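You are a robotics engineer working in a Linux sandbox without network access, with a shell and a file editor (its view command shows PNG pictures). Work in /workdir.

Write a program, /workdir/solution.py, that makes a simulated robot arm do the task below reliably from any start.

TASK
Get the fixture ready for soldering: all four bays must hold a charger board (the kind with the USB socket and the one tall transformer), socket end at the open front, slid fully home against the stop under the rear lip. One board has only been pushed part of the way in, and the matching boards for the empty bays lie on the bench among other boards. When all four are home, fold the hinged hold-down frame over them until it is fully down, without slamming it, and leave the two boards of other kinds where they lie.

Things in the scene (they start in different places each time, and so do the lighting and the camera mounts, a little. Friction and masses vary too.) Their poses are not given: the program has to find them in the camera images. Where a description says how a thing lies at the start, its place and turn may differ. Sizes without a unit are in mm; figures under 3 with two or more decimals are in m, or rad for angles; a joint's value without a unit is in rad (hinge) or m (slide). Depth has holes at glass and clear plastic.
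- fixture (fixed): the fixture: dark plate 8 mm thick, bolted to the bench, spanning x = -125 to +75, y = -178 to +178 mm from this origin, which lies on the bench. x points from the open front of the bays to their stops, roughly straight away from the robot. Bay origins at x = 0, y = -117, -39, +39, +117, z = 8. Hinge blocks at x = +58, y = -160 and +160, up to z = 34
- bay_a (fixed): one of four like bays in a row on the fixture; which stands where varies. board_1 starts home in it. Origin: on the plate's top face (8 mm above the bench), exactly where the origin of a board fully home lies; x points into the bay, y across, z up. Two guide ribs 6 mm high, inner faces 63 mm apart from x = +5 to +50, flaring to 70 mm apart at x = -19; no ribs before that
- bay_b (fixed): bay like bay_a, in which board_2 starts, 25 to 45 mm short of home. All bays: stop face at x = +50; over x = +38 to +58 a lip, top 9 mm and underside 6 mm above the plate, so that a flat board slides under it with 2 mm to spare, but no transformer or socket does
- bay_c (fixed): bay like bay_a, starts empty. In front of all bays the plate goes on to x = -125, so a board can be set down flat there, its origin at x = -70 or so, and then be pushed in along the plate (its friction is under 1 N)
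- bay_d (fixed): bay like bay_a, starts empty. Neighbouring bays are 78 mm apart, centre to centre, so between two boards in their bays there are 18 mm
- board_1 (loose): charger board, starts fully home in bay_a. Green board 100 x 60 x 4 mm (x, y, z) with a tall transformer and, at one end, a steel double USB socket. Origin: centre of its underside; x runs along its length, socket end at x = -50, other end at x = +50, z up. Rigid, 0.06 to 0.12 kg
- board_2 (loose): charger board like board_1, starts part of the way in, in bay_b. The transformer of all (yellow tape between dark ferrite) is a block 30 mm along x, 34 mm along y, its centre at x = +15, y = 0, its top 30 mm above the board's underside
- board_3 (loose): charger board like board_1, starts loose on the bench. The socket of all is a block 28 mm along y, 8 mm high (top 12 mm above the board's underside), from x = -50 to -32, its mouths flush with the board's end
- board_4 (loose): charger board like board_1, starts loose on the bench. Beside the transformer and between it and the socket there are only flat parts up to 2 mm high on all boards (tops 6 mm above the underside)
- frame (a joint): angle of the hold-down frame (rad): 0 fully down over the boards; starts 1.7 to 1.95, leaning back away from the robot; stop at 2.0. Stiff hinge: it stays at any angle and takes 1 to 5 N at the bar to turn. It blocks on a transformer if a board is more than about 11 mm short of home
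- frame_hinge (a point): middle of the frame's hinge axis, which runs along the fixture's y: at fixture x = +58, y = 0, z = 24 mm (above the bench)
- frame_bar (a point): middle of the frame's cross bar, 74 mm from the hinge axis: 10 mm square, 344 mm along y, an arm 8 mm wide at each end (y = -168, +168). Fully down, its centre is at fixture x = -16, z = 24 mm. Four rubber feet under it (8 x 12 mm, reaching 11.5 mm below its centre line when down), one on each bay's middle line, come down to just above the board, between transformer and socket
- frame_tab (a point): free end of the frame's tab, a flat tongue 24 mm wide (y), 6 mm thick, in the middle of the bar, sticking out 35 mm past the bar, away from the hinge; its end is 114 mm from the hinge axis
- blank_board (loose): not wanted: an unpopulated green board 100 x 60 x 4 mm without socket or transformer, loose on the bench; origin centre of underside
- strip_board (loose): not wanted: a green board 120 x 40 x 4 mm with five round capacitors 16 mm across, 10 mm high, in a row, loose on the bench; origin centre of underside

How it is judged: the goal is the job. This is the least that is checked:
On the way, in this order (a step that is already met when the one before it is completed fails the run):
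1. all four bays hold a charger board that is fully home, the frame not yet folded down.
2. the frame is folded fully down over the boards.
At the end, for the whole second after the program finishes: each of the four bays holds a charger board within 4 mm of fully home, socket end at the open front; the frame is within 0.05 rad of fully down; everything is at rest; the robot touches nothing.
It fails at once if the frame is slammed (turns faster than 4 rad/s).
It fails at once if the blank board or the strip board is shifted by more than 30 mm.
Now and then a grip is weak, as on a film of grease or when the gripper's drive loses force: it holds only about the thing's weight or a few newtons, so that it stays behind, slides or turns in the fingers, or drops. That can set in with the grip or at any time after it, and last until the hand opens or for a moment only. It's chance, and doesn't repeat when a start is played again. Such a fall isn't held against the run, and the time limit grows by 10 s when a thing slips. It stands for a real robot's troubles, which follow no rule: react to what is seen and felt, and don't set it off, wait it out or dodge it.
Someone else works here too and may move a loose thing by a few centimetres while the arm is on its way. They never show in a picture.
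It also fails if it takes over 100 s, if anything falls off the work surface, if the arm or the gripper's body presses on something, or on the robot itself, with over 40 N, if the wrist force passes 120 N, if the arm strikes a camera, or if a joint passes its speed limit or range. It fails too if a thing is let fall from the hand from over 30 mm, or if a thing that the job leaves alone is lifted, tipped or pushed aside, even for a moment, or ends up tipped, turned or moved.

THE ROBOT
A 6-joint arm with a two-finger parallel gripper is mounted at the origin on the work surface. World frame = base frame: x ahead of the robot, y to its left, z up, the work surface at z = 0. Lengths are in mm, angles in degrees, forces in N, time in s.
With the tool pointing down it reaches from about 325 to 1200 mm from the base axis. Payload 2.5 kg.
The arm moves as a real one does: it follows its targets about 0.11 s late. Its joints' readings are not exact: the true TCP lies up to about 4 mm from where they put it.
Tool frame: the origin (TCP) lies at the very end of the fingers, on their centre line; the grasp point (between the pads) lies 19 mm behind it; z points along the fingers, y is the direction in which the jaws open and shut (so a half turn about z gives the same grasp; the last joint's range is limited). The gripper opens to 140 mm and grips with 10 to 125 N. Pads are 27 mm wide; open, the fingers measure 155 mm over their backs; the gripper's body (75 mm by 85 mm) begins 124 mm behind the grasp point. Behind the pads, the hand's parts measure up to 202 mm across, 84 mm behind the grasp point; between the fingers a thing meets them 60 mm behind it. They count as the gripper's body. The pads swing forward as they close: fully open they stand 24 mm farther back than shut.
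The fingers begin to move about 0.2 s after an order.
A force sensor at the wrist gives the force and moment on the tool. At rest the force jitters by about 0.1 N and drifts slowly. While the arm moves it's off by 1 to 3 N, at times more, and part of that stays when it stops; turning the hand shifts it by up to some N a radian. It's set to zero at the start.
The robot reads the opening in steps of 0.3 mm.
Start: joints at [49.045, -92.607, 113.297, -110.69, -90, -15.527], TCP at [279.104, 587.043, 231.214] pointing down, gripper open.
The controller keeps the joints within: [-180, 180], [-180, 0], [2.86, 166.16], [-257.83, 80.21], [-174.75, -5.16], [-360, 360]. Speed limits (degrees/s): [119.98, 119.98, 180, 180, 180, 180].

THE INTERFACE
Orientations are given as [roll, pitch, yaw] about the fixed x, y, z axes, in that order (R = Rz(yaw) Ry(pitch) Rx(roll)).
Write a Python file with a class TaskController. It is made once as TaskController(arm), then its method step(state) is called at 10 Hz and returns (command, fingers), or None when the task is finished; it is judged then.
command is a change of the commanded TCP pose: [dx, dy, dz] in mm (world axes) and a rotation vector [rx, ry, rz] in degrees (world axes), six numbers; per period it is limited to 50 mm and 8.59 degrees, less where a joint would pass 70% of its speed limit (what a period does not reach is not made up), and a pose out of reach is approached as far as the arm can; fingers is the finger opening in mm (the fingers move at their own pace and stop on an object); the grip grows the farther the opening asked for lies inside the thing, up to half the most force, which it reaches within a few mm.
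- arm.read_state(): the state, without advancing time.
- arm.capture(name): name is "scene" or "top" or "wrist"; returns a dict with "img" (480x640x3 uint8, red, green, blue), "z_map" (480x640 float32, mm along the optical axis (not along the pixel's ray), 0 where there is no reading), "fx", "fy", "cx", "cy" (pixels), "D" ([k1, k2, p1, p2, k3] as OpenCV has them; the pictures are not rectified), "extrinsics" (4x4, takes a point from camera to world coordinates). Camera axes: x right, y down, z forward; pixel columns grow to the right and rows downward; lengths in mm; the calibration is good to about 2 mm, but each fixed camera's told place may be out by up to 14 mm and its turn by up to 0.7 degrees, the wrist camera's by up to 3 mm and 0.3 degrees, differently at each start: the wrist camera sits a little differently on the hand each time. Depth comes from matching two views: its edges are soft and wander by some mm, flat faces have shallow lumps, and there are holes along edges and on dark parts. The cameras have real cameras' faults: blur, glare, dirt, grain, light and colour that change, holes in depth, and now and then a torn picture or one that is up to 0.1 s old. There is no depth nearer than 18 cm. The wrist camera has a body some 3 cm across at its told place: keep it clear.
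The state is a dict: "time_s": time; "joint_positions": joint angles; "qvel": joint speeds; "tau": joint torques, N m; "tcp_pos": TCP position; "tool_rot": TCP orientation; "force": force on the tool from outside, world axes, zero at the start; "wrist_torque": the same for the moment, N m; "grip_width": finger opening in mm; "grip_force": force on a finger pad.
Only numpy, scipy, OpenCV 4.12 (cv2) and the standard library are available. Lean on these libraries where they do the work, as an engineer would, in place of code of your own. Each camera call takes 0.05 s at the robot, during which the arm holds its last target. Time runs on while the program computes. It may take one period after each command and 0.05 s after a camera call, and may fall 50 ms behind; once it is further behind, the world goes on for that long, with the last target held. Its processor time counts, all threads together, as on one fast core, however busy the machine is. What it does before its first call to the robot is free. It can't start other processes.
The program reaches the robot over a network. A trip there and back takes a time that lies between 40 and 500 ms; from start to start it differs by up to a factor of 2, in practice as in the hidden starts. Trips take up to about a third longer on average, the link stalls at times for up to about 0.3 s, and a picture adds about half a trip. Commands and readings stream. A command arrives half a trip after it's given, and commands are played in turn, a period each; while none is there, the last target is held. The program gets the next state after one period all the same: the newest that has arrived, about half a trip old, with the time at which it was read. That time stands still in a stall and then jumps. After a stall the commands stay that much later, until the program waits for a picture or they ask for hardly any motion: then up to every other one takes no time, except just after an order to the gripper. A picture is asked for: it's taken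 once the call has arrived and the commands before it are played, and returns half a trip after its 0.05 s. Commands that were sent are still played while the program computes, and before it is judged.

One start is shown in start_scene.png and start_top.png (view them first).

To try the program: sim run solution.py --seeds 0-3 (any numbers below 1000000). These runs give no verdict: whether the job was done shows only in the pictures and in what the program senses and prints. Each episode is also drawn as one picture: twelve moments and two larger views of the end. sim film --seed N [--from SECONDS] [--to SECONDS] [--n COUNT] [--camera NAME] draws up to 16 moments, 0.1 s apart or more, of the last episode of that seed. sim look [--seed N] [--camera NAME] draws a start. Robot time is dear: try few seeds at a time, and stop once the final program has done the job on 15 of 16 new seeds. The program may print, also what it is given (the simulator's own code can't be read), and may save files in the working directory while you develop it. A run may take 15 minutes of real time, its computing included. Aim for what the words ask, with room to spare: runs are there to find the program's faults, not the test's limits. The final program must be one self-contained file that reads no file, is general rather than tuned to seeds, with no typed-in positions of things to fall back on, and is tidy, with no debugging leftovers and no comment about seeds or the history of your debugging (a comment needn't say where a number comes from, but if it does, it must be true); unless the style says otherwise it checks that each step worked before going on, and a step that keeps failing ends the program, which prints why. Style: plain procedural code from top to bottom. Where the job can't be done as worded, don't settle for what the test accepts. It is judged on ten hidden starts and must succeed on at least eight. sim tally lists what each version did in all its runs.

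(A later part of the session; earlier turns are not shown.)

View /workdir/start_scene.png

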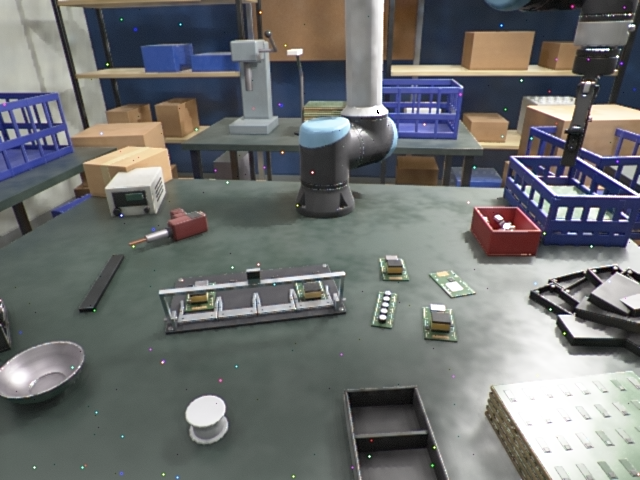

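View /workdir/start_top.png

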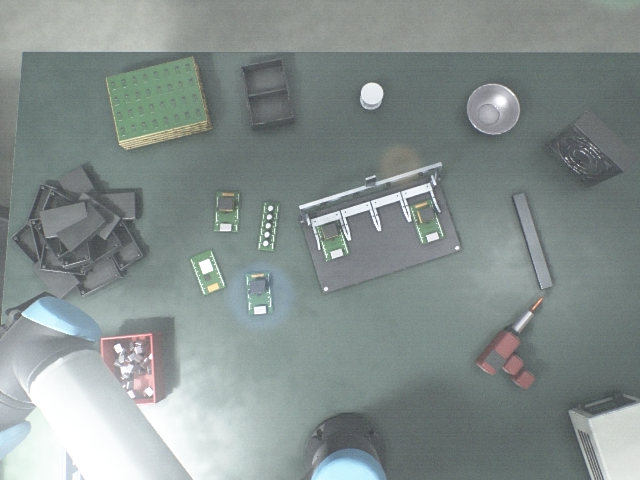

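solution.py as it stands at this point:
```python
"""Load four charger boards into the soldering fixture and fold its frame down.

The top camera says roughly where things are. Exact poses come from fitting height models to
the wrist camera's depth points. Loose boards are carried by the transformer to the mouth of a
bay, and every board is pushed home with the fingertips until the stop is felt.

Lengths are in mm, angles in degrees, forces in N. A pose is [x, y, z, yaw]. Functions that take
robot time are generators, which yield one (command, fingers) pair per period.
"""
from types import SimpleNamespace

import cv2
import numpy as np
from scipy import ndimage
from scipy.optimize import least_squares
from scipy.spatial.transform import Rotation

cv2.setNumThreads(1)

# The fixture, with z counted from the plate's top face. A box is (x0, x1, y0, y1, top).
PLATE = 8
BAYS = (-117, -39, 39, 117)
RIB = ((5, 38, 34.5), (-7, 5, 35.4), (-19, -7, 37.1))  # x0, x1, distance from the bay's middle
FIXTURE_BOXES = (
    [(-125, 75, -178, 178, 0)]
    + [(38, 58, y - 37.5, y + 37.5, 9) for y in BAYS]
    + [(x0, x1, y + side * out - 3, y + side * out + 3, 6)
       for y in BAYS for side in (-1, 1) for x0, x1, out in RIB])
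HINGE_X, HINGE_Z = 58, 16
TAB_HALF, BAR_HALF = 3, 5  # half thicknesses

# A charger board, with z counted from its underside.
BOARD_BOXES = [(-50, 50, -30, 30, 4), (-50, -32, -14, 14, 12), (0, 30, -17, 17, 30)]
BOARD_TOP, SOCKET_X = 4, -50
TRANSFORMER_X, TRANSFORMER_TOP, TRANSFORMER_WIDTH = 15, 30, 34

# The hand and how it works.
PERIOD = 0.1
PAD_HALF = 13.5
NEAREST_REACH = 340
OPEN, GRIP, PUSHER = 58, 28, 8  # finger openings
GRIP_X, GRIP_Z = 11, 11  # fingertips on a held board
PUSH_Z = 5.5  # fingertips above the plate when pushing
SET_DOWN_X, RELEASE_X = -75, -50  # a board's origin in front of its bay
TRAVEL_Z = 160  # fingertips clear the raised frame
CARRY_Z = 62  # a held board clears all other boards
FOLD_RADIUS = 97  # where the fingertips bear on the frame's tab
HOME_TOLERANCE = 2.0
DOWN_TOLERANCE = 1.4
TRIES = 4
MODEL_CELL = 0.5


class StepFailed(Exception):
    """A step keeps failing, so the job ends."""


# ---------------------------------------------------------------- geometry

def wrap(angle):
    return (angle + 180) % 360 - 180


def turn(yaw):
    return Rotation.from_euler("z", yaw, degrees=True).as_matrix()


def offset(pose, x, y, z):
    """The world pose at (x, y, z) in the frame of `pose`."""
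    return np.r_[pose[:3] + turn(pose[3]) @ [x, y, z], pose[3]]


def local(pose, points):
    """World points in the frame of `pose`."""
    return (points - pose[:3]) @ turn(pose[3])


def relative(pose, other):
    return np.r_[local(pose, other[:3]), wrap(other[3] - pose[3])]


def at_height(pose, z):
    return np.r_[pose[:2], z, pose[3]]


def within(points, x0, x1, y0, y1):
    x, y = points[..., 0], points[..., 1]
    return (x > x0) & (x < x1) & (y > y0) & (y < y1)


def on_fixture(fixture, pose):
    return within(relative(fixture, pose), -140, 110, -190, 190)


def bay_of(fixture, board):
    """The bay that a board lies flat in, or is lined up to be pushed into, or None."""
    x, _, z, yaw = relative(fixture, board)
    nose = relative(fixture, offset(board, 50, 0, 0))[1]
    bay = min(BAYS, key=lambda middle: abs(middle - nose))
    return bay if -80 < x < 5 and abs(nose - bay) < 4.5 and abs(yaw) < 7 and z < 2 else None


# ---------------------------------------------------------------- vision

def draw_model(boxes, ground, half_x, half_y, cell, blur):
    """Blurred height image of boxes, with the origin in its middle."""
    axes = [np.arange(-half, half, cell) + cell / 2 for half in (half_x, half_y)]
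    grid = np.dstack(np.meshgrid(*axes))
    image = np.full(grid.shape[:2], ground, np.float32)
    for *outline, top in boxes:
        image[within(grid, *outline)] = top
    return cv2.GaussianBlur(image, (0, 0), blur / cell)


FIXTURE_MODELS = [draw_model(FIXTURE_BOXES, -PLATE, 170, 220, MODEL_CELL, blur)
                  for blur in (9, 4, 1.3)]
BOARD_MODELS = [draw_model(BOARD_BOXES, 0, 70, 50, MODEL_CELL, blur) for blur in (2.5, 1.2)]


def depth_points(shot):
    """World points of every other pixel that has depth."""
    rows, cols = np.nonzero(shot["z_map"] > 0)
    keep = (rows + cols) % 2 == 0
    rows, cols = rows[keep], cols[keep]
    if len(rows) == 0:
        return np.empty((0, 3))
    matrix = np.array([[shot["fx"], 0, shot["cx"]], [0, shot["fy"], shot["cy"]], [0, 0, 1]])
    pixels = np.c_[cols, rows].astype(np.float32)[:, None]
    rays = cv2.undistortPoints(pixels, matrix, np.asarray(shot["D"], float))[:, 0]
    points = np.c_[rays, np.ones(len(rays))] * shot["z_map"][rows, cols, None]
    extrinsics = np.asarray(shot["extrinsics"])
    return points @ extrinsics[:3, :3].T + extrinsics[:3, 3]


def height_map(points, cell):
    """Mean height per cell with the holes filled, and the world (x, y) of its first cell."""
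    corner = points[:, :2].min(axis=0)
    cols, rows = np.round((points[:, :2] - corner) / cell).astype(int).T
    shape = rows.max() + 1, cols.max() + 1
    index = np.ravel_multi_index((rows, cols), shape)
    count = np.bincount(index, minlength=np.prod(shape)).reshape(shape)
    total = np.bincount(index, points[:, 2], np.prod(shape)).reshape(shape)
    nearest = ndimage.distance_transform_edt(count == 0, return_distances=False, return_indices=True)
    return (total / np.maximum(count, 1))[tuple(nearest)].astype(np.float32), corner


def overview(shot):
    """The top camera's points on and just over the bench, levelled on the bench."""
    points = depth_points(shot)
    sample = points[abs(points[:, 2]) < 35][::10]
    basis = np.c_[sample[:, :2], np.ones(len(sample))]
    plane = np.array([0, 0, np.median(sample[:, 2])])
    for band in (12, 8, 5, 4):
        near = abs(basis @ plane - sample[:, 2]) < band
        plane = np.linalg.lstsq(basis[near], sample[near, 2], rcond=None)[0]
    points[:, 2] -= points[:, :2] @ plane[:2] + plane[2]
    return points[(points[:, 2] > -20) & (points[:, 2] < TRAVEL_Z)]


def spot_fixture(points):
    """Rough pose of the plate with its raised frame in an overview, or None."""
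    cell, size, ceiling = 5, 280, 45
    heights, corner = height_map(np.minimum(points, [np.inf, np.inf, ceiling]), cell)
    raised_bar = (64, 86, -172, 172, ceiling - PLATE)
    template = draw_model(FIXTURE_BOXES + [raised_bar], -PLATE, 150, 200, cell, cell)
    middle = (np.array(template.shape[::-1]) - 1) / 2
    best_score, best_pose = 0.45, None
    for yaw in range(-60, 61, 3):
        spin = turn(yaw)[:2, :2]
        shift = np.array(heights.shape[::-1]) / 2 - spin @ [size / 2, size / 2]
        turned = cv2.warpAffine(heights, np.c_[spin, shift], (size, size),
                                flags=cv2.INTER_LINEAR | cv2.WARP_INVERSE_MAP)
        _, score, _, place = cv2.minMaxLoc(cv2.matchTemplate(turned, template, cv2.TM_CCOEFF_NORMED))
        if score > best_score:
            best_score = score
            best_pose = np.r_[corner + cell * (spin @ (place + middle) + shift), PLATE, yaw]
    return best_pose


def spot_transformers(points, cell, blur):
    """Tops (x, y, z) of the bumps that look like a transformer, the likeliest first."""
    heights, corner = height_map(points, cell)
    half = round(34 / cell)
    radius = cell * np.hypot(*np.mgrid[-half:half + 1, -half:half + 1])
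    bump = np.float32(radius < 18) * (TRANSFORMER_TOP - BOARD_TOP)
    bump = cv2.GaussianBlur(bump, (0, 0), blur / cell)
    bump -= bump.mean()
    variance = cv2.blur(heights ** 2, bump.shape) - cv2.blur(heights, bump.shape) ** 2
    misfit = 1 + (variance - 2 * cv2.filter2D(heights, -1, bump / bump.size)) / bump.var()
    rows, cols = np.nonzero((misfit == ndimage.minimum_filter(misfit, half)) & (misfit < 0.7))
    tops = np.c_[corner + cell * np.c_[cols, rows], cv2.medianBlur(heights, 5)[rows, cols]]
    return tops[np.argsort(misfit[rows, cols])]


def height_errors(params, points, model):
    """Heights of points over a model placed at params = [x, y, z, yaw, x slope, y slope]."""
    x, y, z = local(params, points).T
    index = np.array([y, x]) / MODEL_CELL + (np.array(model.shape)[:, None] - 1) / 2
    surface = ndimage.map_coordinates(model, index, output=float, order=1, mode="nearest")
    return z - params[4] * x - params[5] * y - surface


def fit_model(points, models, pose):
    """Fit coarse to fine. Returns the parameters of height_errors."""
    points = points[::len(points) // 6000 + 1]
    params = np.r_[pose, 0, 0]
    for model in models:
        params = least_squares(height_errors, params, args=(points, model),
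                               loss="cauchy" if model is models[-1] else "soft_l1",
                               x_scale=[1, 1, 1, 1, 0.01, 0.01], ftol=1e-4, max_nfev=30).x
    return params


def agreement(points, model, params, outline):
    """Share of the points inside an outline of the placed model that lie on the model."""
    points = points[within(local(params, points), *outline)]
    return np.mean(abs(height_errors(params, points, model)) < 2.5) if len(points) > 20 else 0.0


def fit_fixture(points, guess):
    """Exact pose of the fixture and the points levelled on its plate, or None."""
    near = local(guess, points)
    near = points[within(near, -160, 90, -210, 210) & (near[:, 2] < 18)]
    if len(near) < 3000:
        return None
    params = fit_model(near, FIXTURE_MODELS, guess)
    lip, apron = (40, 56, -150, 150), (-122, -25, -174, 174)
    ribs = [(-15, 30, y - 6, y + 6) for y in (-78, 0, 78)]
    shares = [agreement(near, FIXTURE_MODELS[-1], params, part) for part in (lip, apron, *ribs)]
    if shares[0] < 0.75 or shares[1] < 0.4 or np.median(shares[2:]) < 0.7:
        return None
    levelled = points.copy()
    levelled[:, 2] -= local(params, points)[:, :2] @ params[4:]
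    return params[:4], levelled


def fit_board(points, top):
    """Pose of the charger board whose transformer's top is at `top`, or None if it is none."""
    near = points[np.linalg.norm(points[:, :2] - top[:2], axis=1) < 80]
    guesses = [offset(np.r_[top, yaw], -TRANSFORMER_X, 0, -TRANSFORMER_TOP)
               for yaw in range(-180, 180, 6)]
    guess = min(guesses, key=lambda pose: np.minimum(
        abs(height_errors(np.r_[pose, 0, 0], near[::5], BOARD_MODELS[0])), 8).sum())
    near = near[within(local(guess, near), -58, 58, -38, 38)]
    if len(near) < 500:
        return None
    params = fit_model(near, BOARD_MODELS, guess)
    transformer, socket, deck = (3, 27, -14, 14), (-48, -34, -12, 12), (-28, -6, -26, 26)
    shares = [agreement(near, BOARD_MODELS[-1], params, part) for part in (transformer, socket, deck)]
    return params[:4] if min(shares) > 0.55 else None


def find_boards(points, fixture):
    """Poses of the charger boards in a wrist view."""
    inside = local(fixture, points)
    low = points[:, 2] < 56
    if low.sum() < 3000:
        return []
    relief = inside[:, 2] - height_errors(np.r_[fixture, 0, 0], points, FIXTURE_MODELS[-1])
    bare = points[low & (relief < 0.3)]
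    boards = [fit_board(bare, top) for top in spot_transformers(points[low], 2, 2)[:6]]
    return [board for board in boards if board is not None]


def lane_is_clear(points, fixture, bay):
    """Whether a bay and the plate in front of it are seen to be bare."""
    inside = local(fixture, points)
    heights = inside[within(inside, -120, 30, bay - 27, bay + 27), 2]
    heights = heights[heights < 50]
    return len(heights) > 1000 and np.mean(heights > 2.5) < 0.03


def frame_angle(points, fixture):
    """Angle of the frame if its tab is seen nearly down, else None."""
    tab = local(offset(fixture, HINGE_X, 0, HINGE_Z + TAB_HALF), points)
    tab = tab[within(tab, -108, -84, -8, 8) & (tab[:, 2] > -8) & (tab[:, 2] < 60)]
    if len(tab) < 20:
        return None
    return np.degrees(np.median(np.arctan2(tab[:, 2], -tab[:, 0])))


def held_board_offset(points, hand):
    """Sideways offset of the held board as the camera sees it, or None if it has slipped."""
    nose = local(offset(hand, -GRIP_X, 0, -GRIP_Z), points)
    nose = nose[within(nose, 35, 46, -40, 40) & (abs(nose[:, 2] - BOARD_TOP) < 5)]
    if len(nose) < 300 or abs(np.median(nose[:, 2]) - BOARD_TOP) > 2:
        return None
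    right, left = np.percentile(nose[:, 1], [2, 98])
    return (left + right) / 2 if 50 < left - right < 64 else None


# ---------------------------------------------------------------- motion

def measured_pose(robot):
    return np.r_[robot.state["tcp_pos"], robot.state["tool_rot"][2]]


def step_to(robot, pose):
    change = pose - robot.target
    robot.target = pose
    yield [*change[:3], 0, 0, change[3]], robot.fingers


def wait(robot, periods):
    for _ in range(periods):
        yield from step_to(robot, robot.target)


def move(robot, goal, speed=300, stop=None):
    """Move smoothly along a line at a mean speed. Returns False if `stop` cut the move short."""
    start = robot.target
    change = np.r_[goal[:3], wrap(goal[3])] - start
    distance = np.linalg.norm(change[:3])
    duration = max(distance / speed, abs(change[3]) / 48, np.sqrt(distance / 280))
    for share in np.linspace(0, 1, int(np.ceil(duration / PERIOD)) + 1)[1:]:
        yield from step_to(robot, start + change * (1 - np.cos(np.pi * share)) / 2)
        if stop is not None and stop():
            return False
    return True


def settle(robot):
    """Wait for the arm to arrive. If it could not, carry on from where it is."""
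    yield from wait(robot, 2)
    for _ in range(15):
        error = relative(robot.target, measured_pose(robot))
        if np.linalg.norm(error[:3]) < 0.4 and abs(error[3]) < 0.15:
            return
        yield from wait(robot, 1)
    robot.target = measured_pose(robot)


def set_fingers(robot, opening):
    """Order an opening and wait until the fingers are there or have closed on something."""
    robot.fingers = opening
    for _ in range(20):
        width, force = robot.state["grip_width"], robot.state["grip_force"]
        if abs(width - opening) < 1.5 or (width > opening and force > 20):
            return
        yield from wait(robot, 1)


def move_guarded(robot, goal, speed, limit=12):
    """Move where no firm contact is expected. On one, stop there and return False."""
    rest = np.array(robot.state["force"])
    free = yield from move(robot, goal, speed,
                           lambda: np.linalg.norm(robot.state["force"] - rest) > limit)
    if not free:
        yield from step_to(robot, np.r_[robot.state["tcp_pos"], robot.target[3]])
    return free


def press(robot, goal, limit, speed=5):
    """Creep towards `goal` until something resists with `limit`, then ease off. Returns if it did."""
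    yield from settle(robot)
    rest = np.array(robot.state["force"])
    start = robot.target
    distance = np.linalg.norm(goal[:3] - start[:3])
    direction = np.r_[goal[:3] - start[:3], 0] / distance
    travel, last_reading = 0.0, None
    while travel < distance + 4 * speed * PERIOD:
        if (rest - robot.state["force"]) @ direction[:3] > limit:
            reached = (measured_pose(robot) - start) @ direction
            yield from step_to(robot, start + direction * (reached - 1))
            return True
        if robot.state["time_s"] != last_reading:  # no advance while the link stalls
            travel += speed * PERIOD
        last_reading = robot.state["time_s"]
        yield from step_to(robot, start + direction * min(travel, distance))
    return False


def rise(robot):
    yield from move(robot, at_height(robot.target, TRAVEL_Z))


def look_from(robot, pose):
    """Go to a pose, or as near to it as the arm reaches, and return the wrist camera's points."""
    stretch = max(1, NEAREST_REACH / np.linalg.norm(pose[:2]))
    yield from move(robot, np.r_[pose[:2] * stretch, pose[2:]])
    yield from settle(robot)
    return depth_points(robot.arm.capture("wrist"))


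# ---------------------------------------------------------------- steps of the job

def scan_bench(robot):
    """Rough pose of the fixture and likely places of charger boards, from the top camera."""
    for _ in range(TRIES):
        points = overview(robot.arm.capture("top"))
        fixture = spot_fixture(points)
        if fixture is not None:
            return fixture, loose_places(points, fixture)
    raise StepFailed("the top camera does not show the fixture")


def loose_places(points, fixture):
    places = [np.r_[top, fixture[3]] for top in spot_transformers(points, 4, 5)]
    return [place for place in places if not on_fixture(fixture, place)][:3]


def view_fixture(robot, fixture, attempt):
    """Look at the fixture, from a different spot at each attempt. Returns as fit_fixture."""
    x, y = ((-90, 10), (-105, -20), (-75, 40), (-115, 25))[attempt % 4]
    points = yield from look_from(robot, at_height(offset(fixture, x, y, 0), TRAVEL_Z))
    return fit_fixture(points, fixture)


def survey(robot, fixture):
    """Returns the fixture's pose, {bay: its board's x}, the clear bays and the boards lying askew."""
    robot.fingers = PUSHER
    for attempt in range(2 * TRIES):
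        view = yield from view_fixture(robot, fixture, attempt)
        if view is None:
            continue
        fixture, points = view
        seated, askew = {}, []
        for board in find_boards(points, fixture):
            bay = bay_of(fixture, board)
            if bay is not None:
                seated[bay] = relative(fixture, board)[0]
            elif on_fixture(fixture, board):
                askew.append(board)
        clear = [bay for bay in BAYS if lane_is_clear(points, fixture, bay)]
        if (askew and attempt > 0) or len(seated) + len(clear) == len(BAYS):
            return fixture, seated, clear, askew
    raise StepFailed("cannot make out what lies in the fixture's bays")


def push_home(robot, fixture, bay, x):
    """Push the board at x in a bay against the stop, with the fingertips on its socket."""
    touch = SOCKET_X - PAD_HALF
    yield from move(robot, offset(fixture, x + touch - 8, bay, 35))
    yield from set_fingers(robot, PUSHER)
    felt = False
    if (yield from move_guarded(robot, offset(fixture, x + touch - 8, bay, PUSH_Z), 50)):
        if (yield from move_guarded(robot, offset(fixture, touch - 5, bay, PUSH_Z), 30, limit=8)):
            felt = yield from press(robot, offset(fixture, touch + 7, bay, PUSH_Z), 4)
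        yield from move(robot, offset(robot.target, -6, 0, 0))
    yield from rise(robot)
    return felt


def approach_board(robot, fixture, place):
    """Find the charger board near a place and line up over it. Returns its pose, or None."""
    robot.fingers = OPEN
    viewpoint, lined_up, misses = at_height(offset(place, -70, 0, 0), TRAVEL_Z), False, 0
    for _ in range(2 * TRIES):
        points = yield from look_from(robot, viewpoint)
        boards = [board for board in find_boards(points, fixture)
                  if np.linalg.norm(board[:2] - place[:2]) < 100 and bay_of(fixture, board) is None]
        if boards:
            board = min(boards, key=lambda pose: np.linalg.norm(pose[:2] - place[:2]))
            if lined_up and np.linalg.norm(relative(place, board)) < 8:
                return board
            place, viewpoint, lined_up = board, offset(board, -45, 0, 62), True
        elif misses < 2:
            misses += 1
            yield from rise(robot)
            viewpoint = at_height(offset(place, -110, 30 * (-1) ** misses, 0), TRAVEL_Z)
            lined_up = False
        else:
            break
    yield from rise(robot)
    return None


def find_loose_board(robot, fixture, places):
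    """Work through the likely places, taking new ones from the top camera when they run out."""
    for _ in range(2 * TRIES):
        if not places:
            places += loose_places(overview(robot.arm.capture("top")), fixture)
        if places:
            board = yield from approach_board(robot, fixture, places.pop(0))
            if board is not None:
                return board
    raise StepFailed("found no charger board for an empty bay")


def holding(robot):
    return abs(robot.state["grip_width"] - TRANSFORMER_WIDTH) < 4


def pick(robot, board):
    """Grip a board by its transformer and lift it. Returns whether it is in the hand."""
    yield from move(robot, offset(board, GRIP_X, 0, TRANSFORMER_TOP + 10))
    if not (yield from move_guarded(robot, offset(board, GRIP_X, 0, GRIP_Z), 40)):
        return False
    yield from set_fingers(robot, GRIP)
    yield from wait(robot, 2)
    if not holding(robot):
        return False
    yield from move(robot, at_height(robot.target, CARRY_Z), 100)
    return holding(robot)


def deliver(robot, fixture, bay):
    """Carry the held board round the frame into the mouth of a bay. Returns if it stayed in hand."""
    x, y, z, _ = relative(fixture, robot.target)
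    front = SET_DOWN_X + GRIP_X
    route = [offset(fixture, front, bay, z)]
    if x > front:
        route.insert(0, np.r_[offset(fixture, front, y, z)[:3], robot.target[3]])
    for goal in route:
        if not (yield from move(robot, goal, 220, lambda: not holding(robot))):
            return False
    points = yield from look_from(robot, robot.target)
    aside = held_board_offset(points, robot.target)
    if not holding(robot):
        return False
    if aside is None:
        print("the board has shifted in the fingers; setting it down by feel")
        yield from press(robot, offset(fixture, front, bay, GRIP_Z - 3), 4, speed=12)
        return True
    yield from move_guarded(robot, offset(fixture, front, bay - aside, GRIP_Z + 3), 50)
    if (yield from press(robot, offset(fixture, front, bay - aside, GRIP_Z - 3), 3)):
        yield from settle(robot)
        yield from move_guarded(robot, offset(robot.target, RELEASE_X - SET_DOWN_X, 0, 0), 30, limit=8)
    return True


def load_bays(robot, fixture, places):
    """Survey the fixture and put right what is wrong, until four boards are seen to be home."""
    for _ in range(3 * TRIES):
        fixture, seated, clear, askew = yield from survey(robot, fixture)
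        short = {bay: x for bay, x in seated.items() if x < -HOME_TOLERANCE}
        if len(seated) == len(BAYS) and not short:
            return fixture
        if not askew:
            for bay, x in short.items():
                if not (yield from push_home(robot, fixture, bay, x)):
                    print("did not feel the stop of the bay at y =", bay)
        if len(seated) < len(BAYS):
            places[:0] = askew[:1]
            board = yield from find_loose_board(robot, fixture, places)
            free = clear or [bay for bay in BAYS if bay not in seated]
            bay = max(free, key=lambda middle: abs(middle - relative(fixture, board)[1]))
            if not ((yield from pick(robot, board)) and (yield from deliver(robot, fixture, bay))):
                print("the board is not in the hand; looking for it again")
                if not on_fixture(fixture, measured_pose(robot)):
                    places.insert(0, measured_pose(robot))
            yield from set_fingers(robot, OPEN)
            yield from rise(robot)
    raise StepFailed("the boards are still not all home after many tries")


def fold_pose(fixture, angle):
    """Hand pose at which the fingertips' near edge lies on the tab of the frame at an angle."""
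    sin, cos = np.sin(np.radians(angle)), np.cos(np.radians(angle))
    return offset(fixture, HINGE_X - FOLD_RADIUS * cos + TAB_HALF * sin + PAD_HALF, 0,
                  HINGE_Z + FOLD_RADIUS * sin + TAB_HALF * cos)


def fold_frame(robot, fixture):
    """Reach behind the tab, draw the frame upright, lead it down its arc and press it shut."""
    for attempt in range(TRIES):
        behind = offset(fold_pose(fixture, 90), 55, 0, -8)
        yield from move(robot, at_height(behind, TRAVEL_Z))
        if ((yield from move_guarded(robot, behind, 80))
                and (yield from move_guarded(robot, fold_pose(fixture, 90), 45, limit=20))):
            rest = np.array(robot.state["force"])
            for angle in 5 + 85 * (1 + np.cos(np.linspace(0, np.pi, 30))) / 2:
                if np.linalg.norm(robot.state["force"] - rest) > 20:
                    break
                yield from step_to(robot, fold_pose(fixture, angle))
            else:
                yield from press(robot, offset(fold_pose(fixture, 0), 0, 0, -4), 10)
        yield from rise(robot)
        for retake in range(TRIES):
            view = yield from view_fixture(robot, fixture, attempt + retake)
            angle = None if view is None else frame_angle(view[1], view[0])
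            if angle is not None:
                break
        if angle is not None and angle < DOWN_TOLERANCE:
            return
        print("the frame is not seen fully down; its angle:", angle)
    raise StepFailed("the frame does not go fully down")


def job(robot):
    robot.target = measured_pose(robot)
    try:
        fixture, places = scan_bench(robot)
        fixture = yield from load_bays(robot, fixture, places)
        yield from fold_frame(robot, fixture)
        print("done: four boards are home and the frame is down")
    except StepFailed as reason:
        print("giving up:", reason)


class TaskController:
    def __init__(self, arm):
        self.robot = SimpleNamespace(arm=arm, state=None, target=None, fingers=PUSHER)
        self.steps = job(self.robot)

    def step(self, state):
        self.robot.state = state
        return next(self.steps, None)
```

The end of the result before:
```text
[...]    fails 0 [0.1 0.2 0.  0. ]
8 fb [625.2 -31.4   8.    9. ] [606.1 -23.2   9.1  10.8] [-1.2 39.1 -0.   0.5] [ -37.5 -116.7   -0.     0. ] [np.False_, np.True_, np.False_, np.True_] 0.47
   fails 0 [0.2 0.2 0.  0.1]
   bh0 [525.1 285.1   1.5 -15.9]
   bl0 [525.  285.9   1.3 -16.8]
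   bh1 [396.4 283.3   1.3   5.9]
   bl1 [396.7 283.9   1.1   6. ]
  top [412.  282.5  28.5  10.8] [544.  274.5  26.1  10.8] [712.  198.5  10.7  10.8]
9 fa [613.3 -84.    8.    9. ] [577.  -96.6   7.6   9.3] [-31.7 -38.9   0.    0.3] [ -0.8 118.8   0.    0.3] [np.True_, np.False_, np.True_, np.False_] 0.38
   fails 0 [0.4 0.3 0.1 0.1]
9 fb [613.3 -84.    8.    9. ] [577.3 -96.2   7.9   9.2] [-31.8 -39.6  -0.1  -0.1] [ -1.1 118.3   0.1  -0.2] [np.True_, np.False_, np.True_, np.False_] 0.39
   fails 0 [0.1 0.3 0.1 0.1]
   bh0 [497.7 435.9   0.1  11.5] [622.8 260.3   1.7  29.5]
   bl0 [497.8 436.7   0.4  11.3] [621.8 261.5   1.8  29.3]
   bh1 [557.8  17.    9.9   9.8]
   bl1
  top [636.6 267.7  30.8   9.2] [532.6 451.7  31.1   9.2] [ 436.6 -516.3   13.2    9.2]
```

```bash
cd /workdir; python3 - <<'E'
s=open('/workdir/solution.py').read()
s=s.replace('''    places = [np.r_[top, fixture[3]] for top in spot_transformers(points, 4, 5)]
    return [place for place in places if not on_fixture(fixture, place)][:3]''','''    """The likeliest places of charger boards on the bench in an overview."""
    places = [np.r_[top, fixture[3]] for top in spot_transformers(points, 4, 5) if 18 < top[2] < 48]
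    return [place for place in places if not on_fixture(fixture, place)][:3]''')
open('/workdir/solution.py','w').write(s)
E
cat > hooks.py <<'E'


import pickle, inspect
np.set_printoptions(precision=1, suppress=True, linewidth=200, legacy='1.25')
LOG={'trace':[],'shots':[],'ev':[]}; RB=[None]
def _fmt(r):
    if isinstance(r,dict): return {k:round(float(v),1) for k,v in r.items()}
    if isinstance(r,tuple): return ' '.join(str(_fmt(x)) for x in r)
    if isinstance(r,float): return round(r,2)
    return r
def _say(n,r):
    t=RB[0].state['time_s'];LOG['ev'].append((t,n,r));print(f"{t:5.1f} {n}",_fmt(r))
def _hook(n):
    f=globals()[n]
    if inspect.isgeneratorfunction(f):
        def g(*a,**k):
            i=len(LOG['trace']);r=yield from f(*a,**k)
            if n=='press':
                F=np.array(LOG['trace'][i:])[:,7:10]
                _say(n,(r,'to goal',float(np.linalg.norm(a[1][:3]-RB[0].state['tcp_pos'])),'F',RB[0].state['force']))
            elif n!='move_guarded' or not r: _say(n,r)
            return r
    else:
        def g(*a,**k):
            r=f(*a,**k);_say(n,r);return r
    globals()[n]=g
for _n in 'survey approach_board pick deliver press move_guarded held_board_offset frame_angle scan_bench'.split(): _hook(_n)
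class _Arm:
    def __init__(s,a): s.a=a
    def capture(s,n):
        c=s.a.capture(n);LOG['shots'].append(dict(c,name=n,t=RB[0].state['time_s'],target=RB[0].target));return c
_TC=TaskController
class TaskController(_TC):
    def __init__(s,arm): super().__init__(_Arm(arm));RB[0]=s.robot;s.saved=False
    def step(s,st):
        r=super().step(st)
        LOG['trace'].append([st['time_s'],*st['tcp_pos'],*s.robot.target[:3],*st['force'],st['grip_width'],st['grip_force']])
        if r is None or (st['time_s']>98 and not s.saved):
            s.saved=True;pickle.dump(LOG,open('data/last.pkl','wb'))
        return r
E
cat > dev.sh <<'E'
cat solution.py hooks.py > dev.py
for s in "$@"; do rm -f data/last.pkl; sim run dev.py --seeds $s; [ -f data/last.pkl ] && mv data/last.pkl data/r$s.pkl; done
E
bash dev.sh 3; df -h . | tail -1
```

```text
seed 3: ran (65.53 s, 2.7 s of it while the program computed)
  peaks (forces smoothed over 0.04 s; joint_speed as a share of its limit): {'wrist_N': 42.16, 'joint_speed': 0.57}; upsets: ['board_3 was moved 25 mm at 1.4 s']
  printed:
      0.0 scan_bench [ 568.1 -294.5    8.   -15. ] [array([368.3, 272.9,  26.6, -15. ]), array([548.3, 384.9,  29.1, -15. ])]
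      3.4 survey [ 542.6 -240.9    8.6  -13.8] {-117: -36.1, 39: -1.1} [-39, 117] []
      8.5 press True to goal 6.22 F [-10.4   3.    9.3]
     13.4 approach_board [348.1 280.1   0.7   0.6]
     16.3 pick True
     19.1 held_board_offset 0.05
     21.0 press True to goal 3.63 F [-2.7  2.7 19.4]
     22.1 deliver True
     24.2 survey [ 542.7 -240.8    8.4  -13.8] {-39: -51.0, -117: 0.2, 39: -0.6} [117] []
     29.7 press True to goal 6.13 F [-16.3   5.   16.7]
     35.7 approach_board [528.  399.    0.8  66.5]
     38.5 pick True
     41.2 held_board_offset 0.11
     43.2 press True to goal 3.5 F [-3.   1.5 16.8]
     44.3 deliver True
     46.5 survey [ 542.5 -240.9    8.5  -13.7] {-117: 0.2, -39: 0.1, 39: -0.5, 117: -50.8} [] []
     52.1 press True to goal 5.56 F [-15.6   4.2  17.1]
     54.1 survey [ 542.6 -240.5    8.5  -13.6] {-117: 0.2, -39: 0.1, 39: -0.3, 117: 0.5} [] []
     62.5 press True to goal 5.04 F [-16.8  11.8  39.5]
     64.0 frame_angle 1.32
    done: four boards are home and the frame is down
seed 3 drawn, picture: /workdir/pics/film_15_3.png
1 run
/dev/vda        252G  2.0G   80G   3% /
```

View /workdir/pics/film_15_3.png

```bash
cd /workdir; cat > tr.py <<'E'
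import pickle,sys
from solution import *
np.set_printoptions(precision=1,suppress=True,linewidth=200)
L=pickle.load(open(f'data/r{sys.argv[1]}.pkl','rb'));T=np.array(L['trace'])
f=[e[2][0] for e in L['ev'] if e[1]=='survey'][-1]
for rg in sys.argv[2:]:
    a,b=map(float,rg.split('-'));print()
    for r in T[(T[:,0]>=a)&(T[:,0]<=b)]: print(f"{r[0]:.2f}",local(f,r[1:4]),local(f,r[4:7]),r[7:10]@turn(f[3]),r[10:])
E
python3 tr.py 3 27-30.3 14.5-16 20-22.8 56.3-62.9
```

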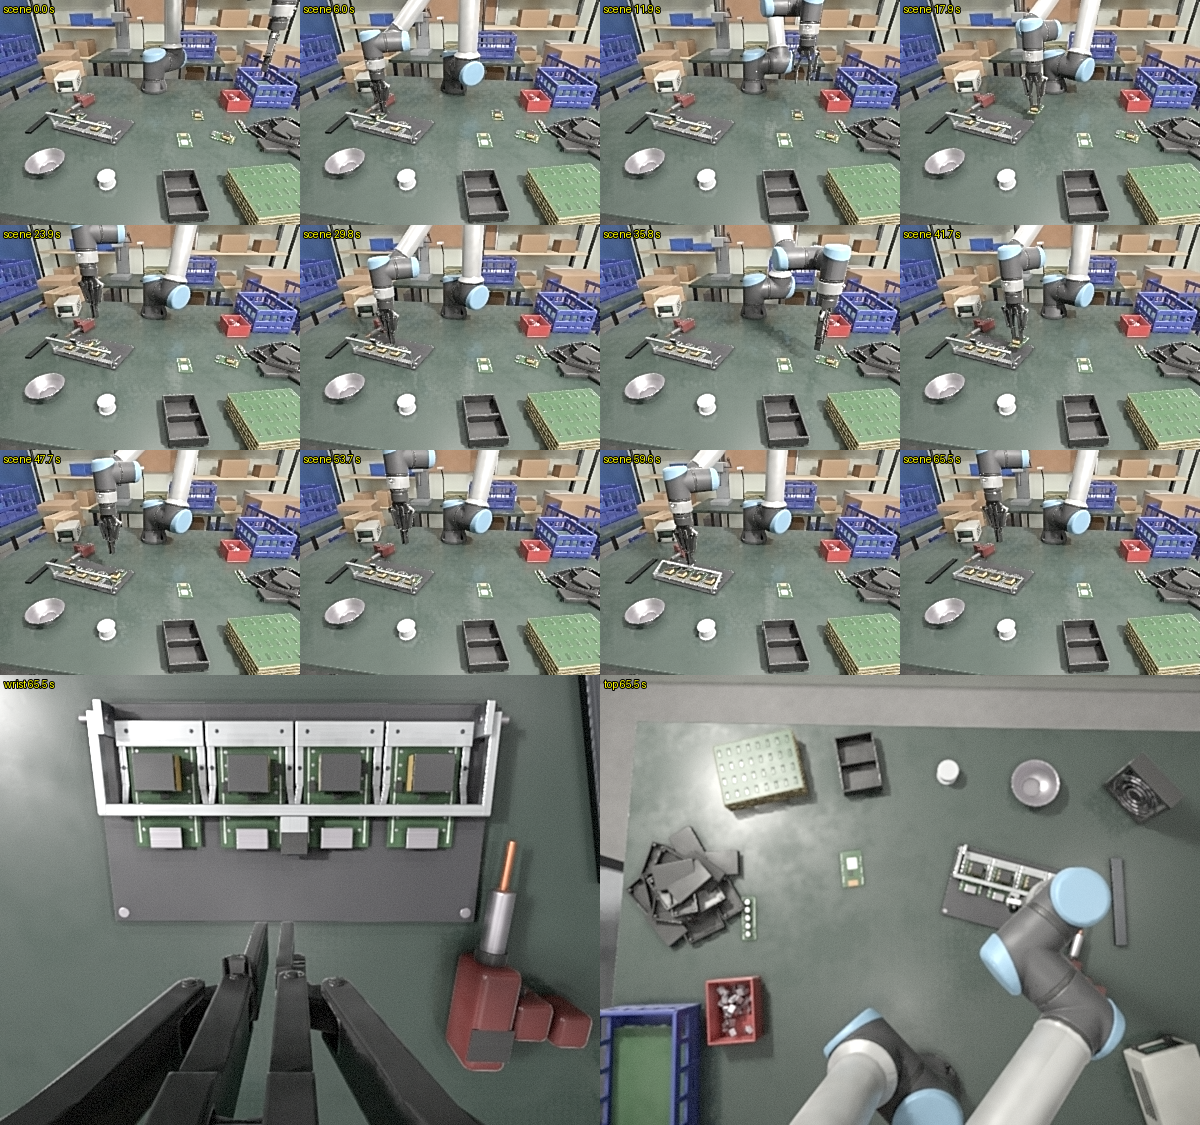

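```text

27.09 [-100.9  -39.     5.4] [-88.8 -39.    5.4] [-0.2 -0.4 -0.3] [8.  0.1]
27.19 [-96.5 -39.    5.4] [-84.6 -39.    5.4] [-0.7 -0.5 -0.4] [8.  0.1]
27.29 [-92.  -39.1   5.4] [-80.6 -39.    5.4] [-0.6  0.7 -0.3] [8.  0.1]
27.39 [-87.7 -39.1   5.4] [-77.1 -39.    5.4] [-0.6  0.5  0.4] [8.  0.1]
27.49 [-83.6 -39.1   5.4] [-74.1 -39.1   5.4] [-0.1 -0.5 -0.3] [8.  0.1]
27.59 [-79.8 -39.    5.4] [-71.7 -39.1   5.4] [ 0.3 -0.3 -0.8] [8.  0.1]
27.69 [-76.4 -39.1   5.4] [-69.9 -39.1   5.4] [-0.1 -1.2  0.3] [8.  0.1]
27.79 [-73.5 -39.1   5.4] [-68.8 -39.1   5.4] [-0.3 -0.5  0.4] [8.  0.1]
27.89 [-71.3 -39.1   5.4] [-68.4 -39.1   5.4] [-0.  -0.1 -0.3] [8.  0.1]
27.99 [-69.7 -39.1   5.4] [-68.4 -39.1   5.4] [ 0.  -0.4  0.1] [8.  0.1]
28.09 [-68.8 -39.1   5.4] [-68.4 -39.1   5.4] [-0.2 -0.3  0.1] [8.  0.1]
28.19 [-68.4 -39.1   5.4] [-67.9 -39.1   5.4] [-0.2 -0.3  0.1] [8.  0.1]
28.29 [-68.4 -39.1   5.4] [-67.4 -39.1   5.4] [-0.3 -0.2  0.3] [8.  0.1]
28.39 [-68.2 -39.1   5.4] [-66.9 -39.1   5.4] [-0.3 -0.3  0.4] [8.  0.1]
28.49 [-67.8 -39.1   5.4] [-66.4 -39.1   5.4] [-0.3  0.   0. ] [8.  0.1]
28.59 [-67.3 -39.1   5.4] [-65.9 -39.1   5.4] [-0.3 -0.1 -0.1] [8.  0.1]
28.69 [-66.8 -39.1   5.4] [-65.4 -39.1   5.4] [-0.5 -0.1  0.2] [8.  0.1]
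28.79 [-66.3 -39.1   5.4] [-64.9 -39.1   5.4] [-0.2 -0.2  0.4] [8.  0.1]
28.89 [-65.8 -39.1   5.4] [-64.4 -39.1   5.4] [-0.3  0.1  0.1] [8.  0.1]
28.99 [-65.3 -39.1   5.4] [-63.9 -39.1   5.4] [-0.2 -0.2  0.1] [8.  0.1]
29.09 [-64.8 -39.1   5.4] [-63.4 -39.1   5.4] [-0.2 -0.3  0.3] [8.  0.1]
29.19 [-64.3 -39.1   5.4] [-62.9 -39.1   5.4] [-0.5 -0.1  0. ] [8.  0.1]
29.29 [-63.8 -39.1   5.4] [-62.4 -39.1   5.4] [-0.4 -0.3  0.3] [8.  0.1]
29.39 [-63.3 -39.1   5.4] [-61.9 -39.1   5.4] [-0.6 -0.1  0.6] [8.  0.1]
29.49 [-62.8 -39.1   5.4] [-61.4 -39.1   5.4] [-3.5  0.1  2.9] [8.  1.7]
29.59 [-62.7 -39.1   5.3] [-63.7 -39.1   5.4] [-10.3   0.5   9.9] [8.  5.2]
29.69 [-62.5 -39.1   5.2] [-66.7 -39.1   5.4] [-17.1   1.   16.7] [8.  8.6]
29.79 [-62.9 -39.2   5.4] [-69.7 -39.1   5.4] [-4.4  0.3  4.8] [8.  2.3]
29.89 [-64.5 -39.1   5.4] [-69.7 -39.1  11. ] [ 1.2 -0.9 -0.1] [8. 0.]
29.99 [-67.4 -39.1   5.4] [-69.7 -39.1  26.8] [ 0.  -0.4  0.3] [8. 0.]
30.09 [-69.5 -38.9   7.4] [-69.7 -39.1  50.5] [ 0.  -0.3 -0.7] [8. 0.]
30.19 [-70.  -38.9  16. ] [-69.7 -39.1  78.4] [ 0.1 -1.2 -0.7] [8. 0.]
30.29 [-69.9 -38.9  33.6] [-69.7 -39.1 106.4] [-1.1 -1.7 -1.6] [8. 0.]

14.57 [-301.1  462.8   30.1] [-301.   462.8   17.7] [ 0.2 -0.6  0.2] [58.1  0. ]
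14.68 [-300.9  462.8   26.6] [-301.   462.8   12.2] [ 0.2 -0.9 -0.2] [58.1  0. ]
14.78 [-301.   462.8   21.7] [-301.   462.8    7.5] [ 0.1 -0.1  0.3] [58.1  0. ]
14.88 [-301.   462.8   16.3] [-301.   462.8    4.3] [-0.1 -0.6  0.1] [58.1  0. ]
14.97 [-301.   462.8   11. ] [-301.   462.8    3.2] [-0.3  0.  -0.2] [58.1  0. ]
15.07 [-301.1  462.8    6.8] [-301.   462.8    3.2] [-0.2 -0.8  0. ] [58.1  0. ]
15.18 [-301.1  462.7    4.3] [-301.   462.8    3.2] [0.3 0.  0.5] [58.1  0. ]
15.28 [-301.1  462.8    3.3] [-301.   462.8    3.2] [-0.1 -0.3 -0.1] [58.1  0. ]
15.38 [-301.1  462.8    3.2] [-301.   462.8    3.2] [ 0.2 -0.  -0. ] [53.8  0. ]
15.47 [-300.9  462.9    3.4] [-301.   462.8    3.2] [ 2.7  2.6 11.4] [31.2 53.1]
15.57 [-300.6  463.1    3.6] [-301.   462.8    3.2] [-0.3 -0.1  6.7] [30.9 61.5]
15.68 [-300.6  463.1    3.6] [-301.   462.8    6.6] [-0.4  0.   6.7] [30.9 61.5]
15.78 [-300.6  463.1    3.6] [-301.   462.8   15.8] [-0.3  0.1  6.7] [30.9 61.5]
15.88 [-301.1  462.8    4.5] [-301.   462.8   28.3] [ 0.2 -0.4 -1.8] [30.9 61.2]
15.97 [-301.3  462.6    9.5] [-301.   462.8   40.9] [ 1.2 -1.  -2.4] [30.9 61.2]

20.03 [-64.1 -39.2  18.9] [-64.  -39.3  14.1] [-0.5 -0.2 -1. ] [30.9 61.2]
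20.13 [-64.2 -39.2  15.4] [-64.  -39.3  14.1] [ 0.1 -0.4 -1.5] [30.9 61.2]
20.23 [-64.1 -39.2  14.2] [-64.  -39.3  13.6] [-0.1 -0.2 -1. ] [30.9 61.2]
20.33 [-64.1 -39.2  14. ] [-64.  -39.3  13.1] [-0.1 -0.3 -0.9] [30.9 61.2]
20.43 [-64.  -39.3  13.9] [-64.  -39.3  12.6] [-0.  -0.4 -0.9] [30.9 61.2]
20.53 [-64.  -39.3  13.4] [-64.  -39.3  12.1] [ 0.1 -0.3 -0.9] [30.9 61.2]
20.63 [-64.  -39.2  12.9] [-64.  -39.3  11.6] [ 0.1 -0.2 -1.2] [30.9 61.2]
20.73 [-64.  -39.2  12.4] [-64.  -39.3  11.1] [-0.3 -0.5 -1. ] [30.9 61.2]
20.83 [-64.  -39.3  12. ] [-64.  -39.3  10.6] [0.2 0.  1. ] [30.9 61.4]
20.93 [-63.7 -39.4  11.7] [-64.  -39.3  12.7] [-1.7  1.1 11.7] [30.9 62.4]
21.03 [-63.3 -39.7  11.6] [-64.  -39.3  12.7] [-3.2  1.9 19.4] [30.9 63.1]
21.13 [-63.4 -39.6  12. ] [-64.  -39.3  12.7] [ 0.8 -0.1  0.8] [30.9 61.4]
21.23 [-63.9 -39.3  12.5] [-63.2 -39.3  12.7] [ 0.1  0.  -1. ] [30.9 61.2]
21.33 [-64.  -39.3  12.7] [-61.  -39.3  12.7] [ 0.1 -0.3 -1.1] [30.9 61.2]
21.43 [-63.7 -39.2  12.7] [-57.7 -39.3  12.7] [-0.2  0.  -1. ] [30.9 61.2]
21.53 [-62.5 -39.2  12.7] [-53.6 -39.3  12.7] [-0.6 -0.3 -1.1] [30.9 61.2]
21.63 [-60.1 -39.2  12.7] [-49.3 -39.3  12.7] [-0.4 -0.3 -0.9] [30.9 61.2]
21.73 [-56.6 -39.3  12.7] [-45.2 -39.3  12.7] [-0.   0.  -0.2] [30.9 61.2]
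21.83 [-52.5 -39.2  12.7] [-41.9 -39.3  12.7] [-0.1 -0.8 -0.8] [30.9 61.2]
21.93 [-48.3 -39.3  12.7] [-39.7 -39.3  12.7] [-0.4 -0.2 -0.5] [30.9 61.2]
22.03 [-44.5 -39.3  12.7] [-39.  -39.3  12.7] [-0.2  0.  -1.7] [30.9 61.2]
22.13 [-41.5 -39.3  12.7] [-39.  -39.3  12.7] [ 0.3 -0.6 -1.2] [30.9 61.2]
22.23 [-39.8 -39.3  12.7] [-39.  -39.3  12.7] [ 0.  -0.3 -1. ] [30.9 61.2]
22.33 [-39.1 -39.3  12.7] [-39.  -39.3  12.7] [-0.3 -0.  -1. ] [30.9 61.2]
22.43 [-39.1 -39.3  12.7] [-39.  -39.3  12.7] [-0.2 -0.3 -0.1] [34.9  0. ]
22.53 [-39.  -39.3  12.7] [-39.  -39.3  18. ] [ 0.2 -0.3 -0.1] [57.1  0. ]
22.63 [-39.  -39.3  12.8] [-39.  -39.3  33.1] [ 0.  -0.1  0. ] [58.1  0. ]
22.73 [-39.1 -39.3  14.6] [-39.  -39.3  55.6] [ 0.3  0.3 -0.1] [58.1  0. ]

56.38 [129.   -0.  105.3] [122.6   0.  106. ] [ 0.1 -0.4 -0.1] [8. 0.]
56.48 [127.8  -0.  105.2] [117.6  -0.  106.7] [ 0.4 -0.4 -0.2] [8. 0.]
56.58 [125.2  -0.  105.6] [111.8  -0.  107.6] [-0.4  0.4  0.4] [8. 0.]
56.67 [121.2  -0.  106.2] [105.3  -0.  108.5] [-0.3 -0.3  0.2] [8. 0.]
56.77 [116.  -0. 107.] [ 98.7   0.  109.5] [ 1.4 -0.6 -0.2] [8. 0.]
56.88 [110.6  -0.1 108.3] [ 92.2  -0.  110.4] [3.9 0.3 4.4] [8.  1.9]
56.98 [104.3  -0.2 109.4] [ 86.4   0.  111.3] [ 3.4 -0.1  3.4] [8.  1.7]
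57.08 [ 97.7  -0.2 110.3] [ 81.4  -0.  112. ] [ 3.  -0.4  3.1] [8.  1.4]
57.17 [ 91.3  -0.2 111.1] [ 77.6  -0.  112.5] [ 2.  -0.5  2.7] [8.  1.3]
57.27 [ 85.7  -0.2 111.9] [ 75.3  -0.  112.9] [ 2.  -0.1  1.5] [8.  1.1]
57.38 [ 80.9  -0.1 112.5] [ 74.5  -0.  113. ] [ 1.4 -0.8 -0.4] [8.  0.9]
57.48 [ 77.4  -0.1 112.7] [ 74.5  -0.  113. ] [ 1.9 -1.  -2. ] [8.  0.9]
57.58 [ 75.4  -0.1 112.9] [ 74.1   0.  113. ] [ 1.8 -0.5 -2.2] [8. 1.]
57.67 [ 74.7  -0.  113. ] [ 72.8  -0.  113. ] [ 2.4 -0.8 -2.1] [8.  0.9]
57.77 [ 74.5  -0.  113. ] [ 70.7  -0.  113. ] [ 2.3 -0.6 -1.7] [8.  0.9]
57.88 [ 73.8  -0.  113. ] [ 67.8  -0.  113. ] [ 2.3 -0.5 -2. ] [8. 1.]
57.98 [ 72.3  -0.  113. ] [ 64.2   0.  112.8] [ 2.6 -0.2 -2.3] [8. 1.]
58.08 [ 70.  -0. 113.] [ 59.9  -0.  112.3] [ 2.2 -0.6 -2.5] [8.  0.9]
58.17 [ 66.9  -0.  112.9] [ 54.9   0.  111.6] [ 1.8  0.1 -2. ] [8.  0.9]
58.27 [ 63.1  -0.  112.6] [ 49.3  -0.  110.5] [ 1.9 -0.3 -1.9] [8.  0.9]
58.38 [ 58.6  -0.  112.2] [ 43.3   0.  108.9] [ 2.1 -0.6 -1.6] [8.  0.9]
58.48 [ 53.5   0.  111.3] [ 37.   -0.  106.7] [ 2.4  0.5 -1.6] [8.  0.9]
58.58 [ 47.9   0.  110.1] [ 30.5  -0.  104. ] [ 3.  -0.2 -0.6] [8.  0.8]
58.67 [ 41.7   0.  108.2] [ 23.9  -0.  100.6] [ 3.1  0.7 -1.3] [8.  0.8]
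58.77 [ 35.5   0.  106. ] [17.4 -0.  96.6] [ 2.4  1.2 -0.6] [8.  0.8]
58.88 [ 29.    0.  103.1] [11.2 -0.  92. ] [ 1.3  0.2 -0.5] [8.  0.7]
58.98 [22.5  0.  99.6] [ 5.3 -0.  86.9] [ 2.   0.3 -0.2] [8.  0.7]
59.08 [16.1  0.  95.5] [-0.2  0.  81.4] [2.4 1.4 1. ] [8.  0.6]
59.17 [ 9.9  0.  90.7] [-5.1 -0.  75.6] [0.6 1.2 0.6] [8.  0.6]
59.27 [ 4.1  0.  85.5] [-9.4  0.  69.6] [ 1.5  1.5 -0. ] [8.  0.6]
59.38 [-1.2  0.  79.9] [-13.1  -0.   63.6] [2.  0.2 0.9] [8.  0.5]
59.48 [-6.   0.1 74.1] [-16.2   0.   57.7] [0.5 0.9 0.6] [8.  0.5]
59.58 [-10.2   0.   68.1] [-18.6   0.   52. ] [-0.4  0.9  0.7] [8.  0.5]
59.67 [-13.7   0.   62.1] [-20.6  -0.   46.7] [0.1 1.1 1.5] [8.  0.4]
59.77 [-16.6   0.   56.2] [-22.   -0.   41.8] [0.6 0.4 0.8] [8.  0.4]
59.88 [-19.    0.   50.7] [-23.1  -0.   37.6] [-0.   1.6  0.3] [8.  0.4]
59.98 [-20.8   0.   45.5] [-23.9  -0.   34. ] [0.3 1.3 0.2] [8.  0.4]
60.08 [-22.2   0.   40.8] [-24.4   0.   31.2] [0.2 0.7 0.7] [8.  0.3]
60.17 [-23.2   0.   36.8] [-24.7   0.   29.1] [0.6 0.9 1.2] [8.  0.3]
60.27 [-23.9   0.   33.4] [-24.8   0.   27.9] [-0.4  1.2 -0.2] [8.  0.3]
60.38 [-24.4   0.   30.8] [-24.9   0.   27.4] [0.8 0.8 0.1] [8.  0.3]
60.48 [-24.7   0.   28.9] [-24.9   0.   27.4] [0.1 0.8 0.4] [8.  0.3]
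60.58 [-24.8   0.   27.9] [-24.9   0.   27.4] [0.3 0.5 0.9] [8.  0.3]
60.67 [-24.8   0.   27.5] [-24.9   0.   26.9] [0.5 0.5 0.4] [8.  0.3]
60.77 [-24.8   0.   27.4] [-24.9   0.   26.4] [0.3 0.7 0.7] [8.  0.3]
60.88 [-24.8   0.   27.3] [-24.9  -0.   25.9] [0.1 0.4 0.9] [8.  0.3]
60.98 [-24.9   0.   26.8] [-25.    0.   25.4] [0.  0.6 0.7] [8.  0.3]
61.08 [-24.9   0.   26.3] [-25.    0.   24.9] [-0.1  0.6  1. ] [8.  0.3]
61.17 [-25.    0.   25.8] [-25.    0.   24.4] [-0.5  0.3  1. ] [8.  0.3]
61.27 [-25.    0.   25.3] [-25.   -0.   23.9] [-0.4  0.1  1. ] [8.  0.3]
61.38 [-25.    0.   24.8] [-25.1  -0.   23.4] [-0.5  0.2  0.9] [8.  0.3]
61.48 [-25.1   0.   24.3] [-25.1   0.   22.9] [-0.4  0.1  1.2] [8.  0.3]
61.58 [-25.1   0.   23.8] [-25.1   0.   22.4] [-0.5 -0.1  1.1] [8.  0.3]
61.67 [-25.1   0.   23.3] [-25.1   0.   21.9] [-0.6  0.2  0.7] [8.  0.3]
61.77 [-25.1  -0.   22.8] [-25.2  -0.   21.5] [-0.3 -0.2  0.7] [8.  0.3]
61.88 [-25.1   0.   22.3] [-25.2   0.   21. ] [-0.5  0.1  0.6] [8.  0.3]
61.98 [-25.2   0.   21.8] [-25.2   0.   20.5] [-0.5  0.   0.6] [8.  0.3]
62.08 [-25.2   0.   21.3] [-25.2   0.   20. ] [-0.4 -0.   0.6] [8.  0.3]
62.17 [-25.2   0.   20.8] [-25.3  -0.   19.5] [-0.3  0.   0.9] [8.  0.3]
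62.27 [-25.2  -0.   20.3] [-25.3  -0.   19. ] [-2.7  0.7  6.8] [8.  3.4]
62.38 [-25.2  -0.1  20.2] [-25.2   0.   21.2] [-11.4   4.5  23.7] [ 8.  11.9]
62.48 [-25.1  -0.2  20. ] [-25.2   0.   27.6] [-19.1   7.5  39.5] [ 8.  19.7]
62.58 [-25.2  -0.   20.4] [-25.2   0.   45.7] [-4.1  1.6  4.8] [8.  2.4]
62.67 [-25.3   0.1  23.3] [-25.2   0.   71.8] [ 0.7  0.  -0.7] [8. 0.]
62.77 [-25.6   0.2  33.4] [-25.2   0.  100.8] [ 0.3  0.3 -1.9] [8. 0.]
62.88 [-25.4   0.1  53.1] [-25.2   0.  126.9] [-0.3  1.3  0.4] [8. 0.]
```

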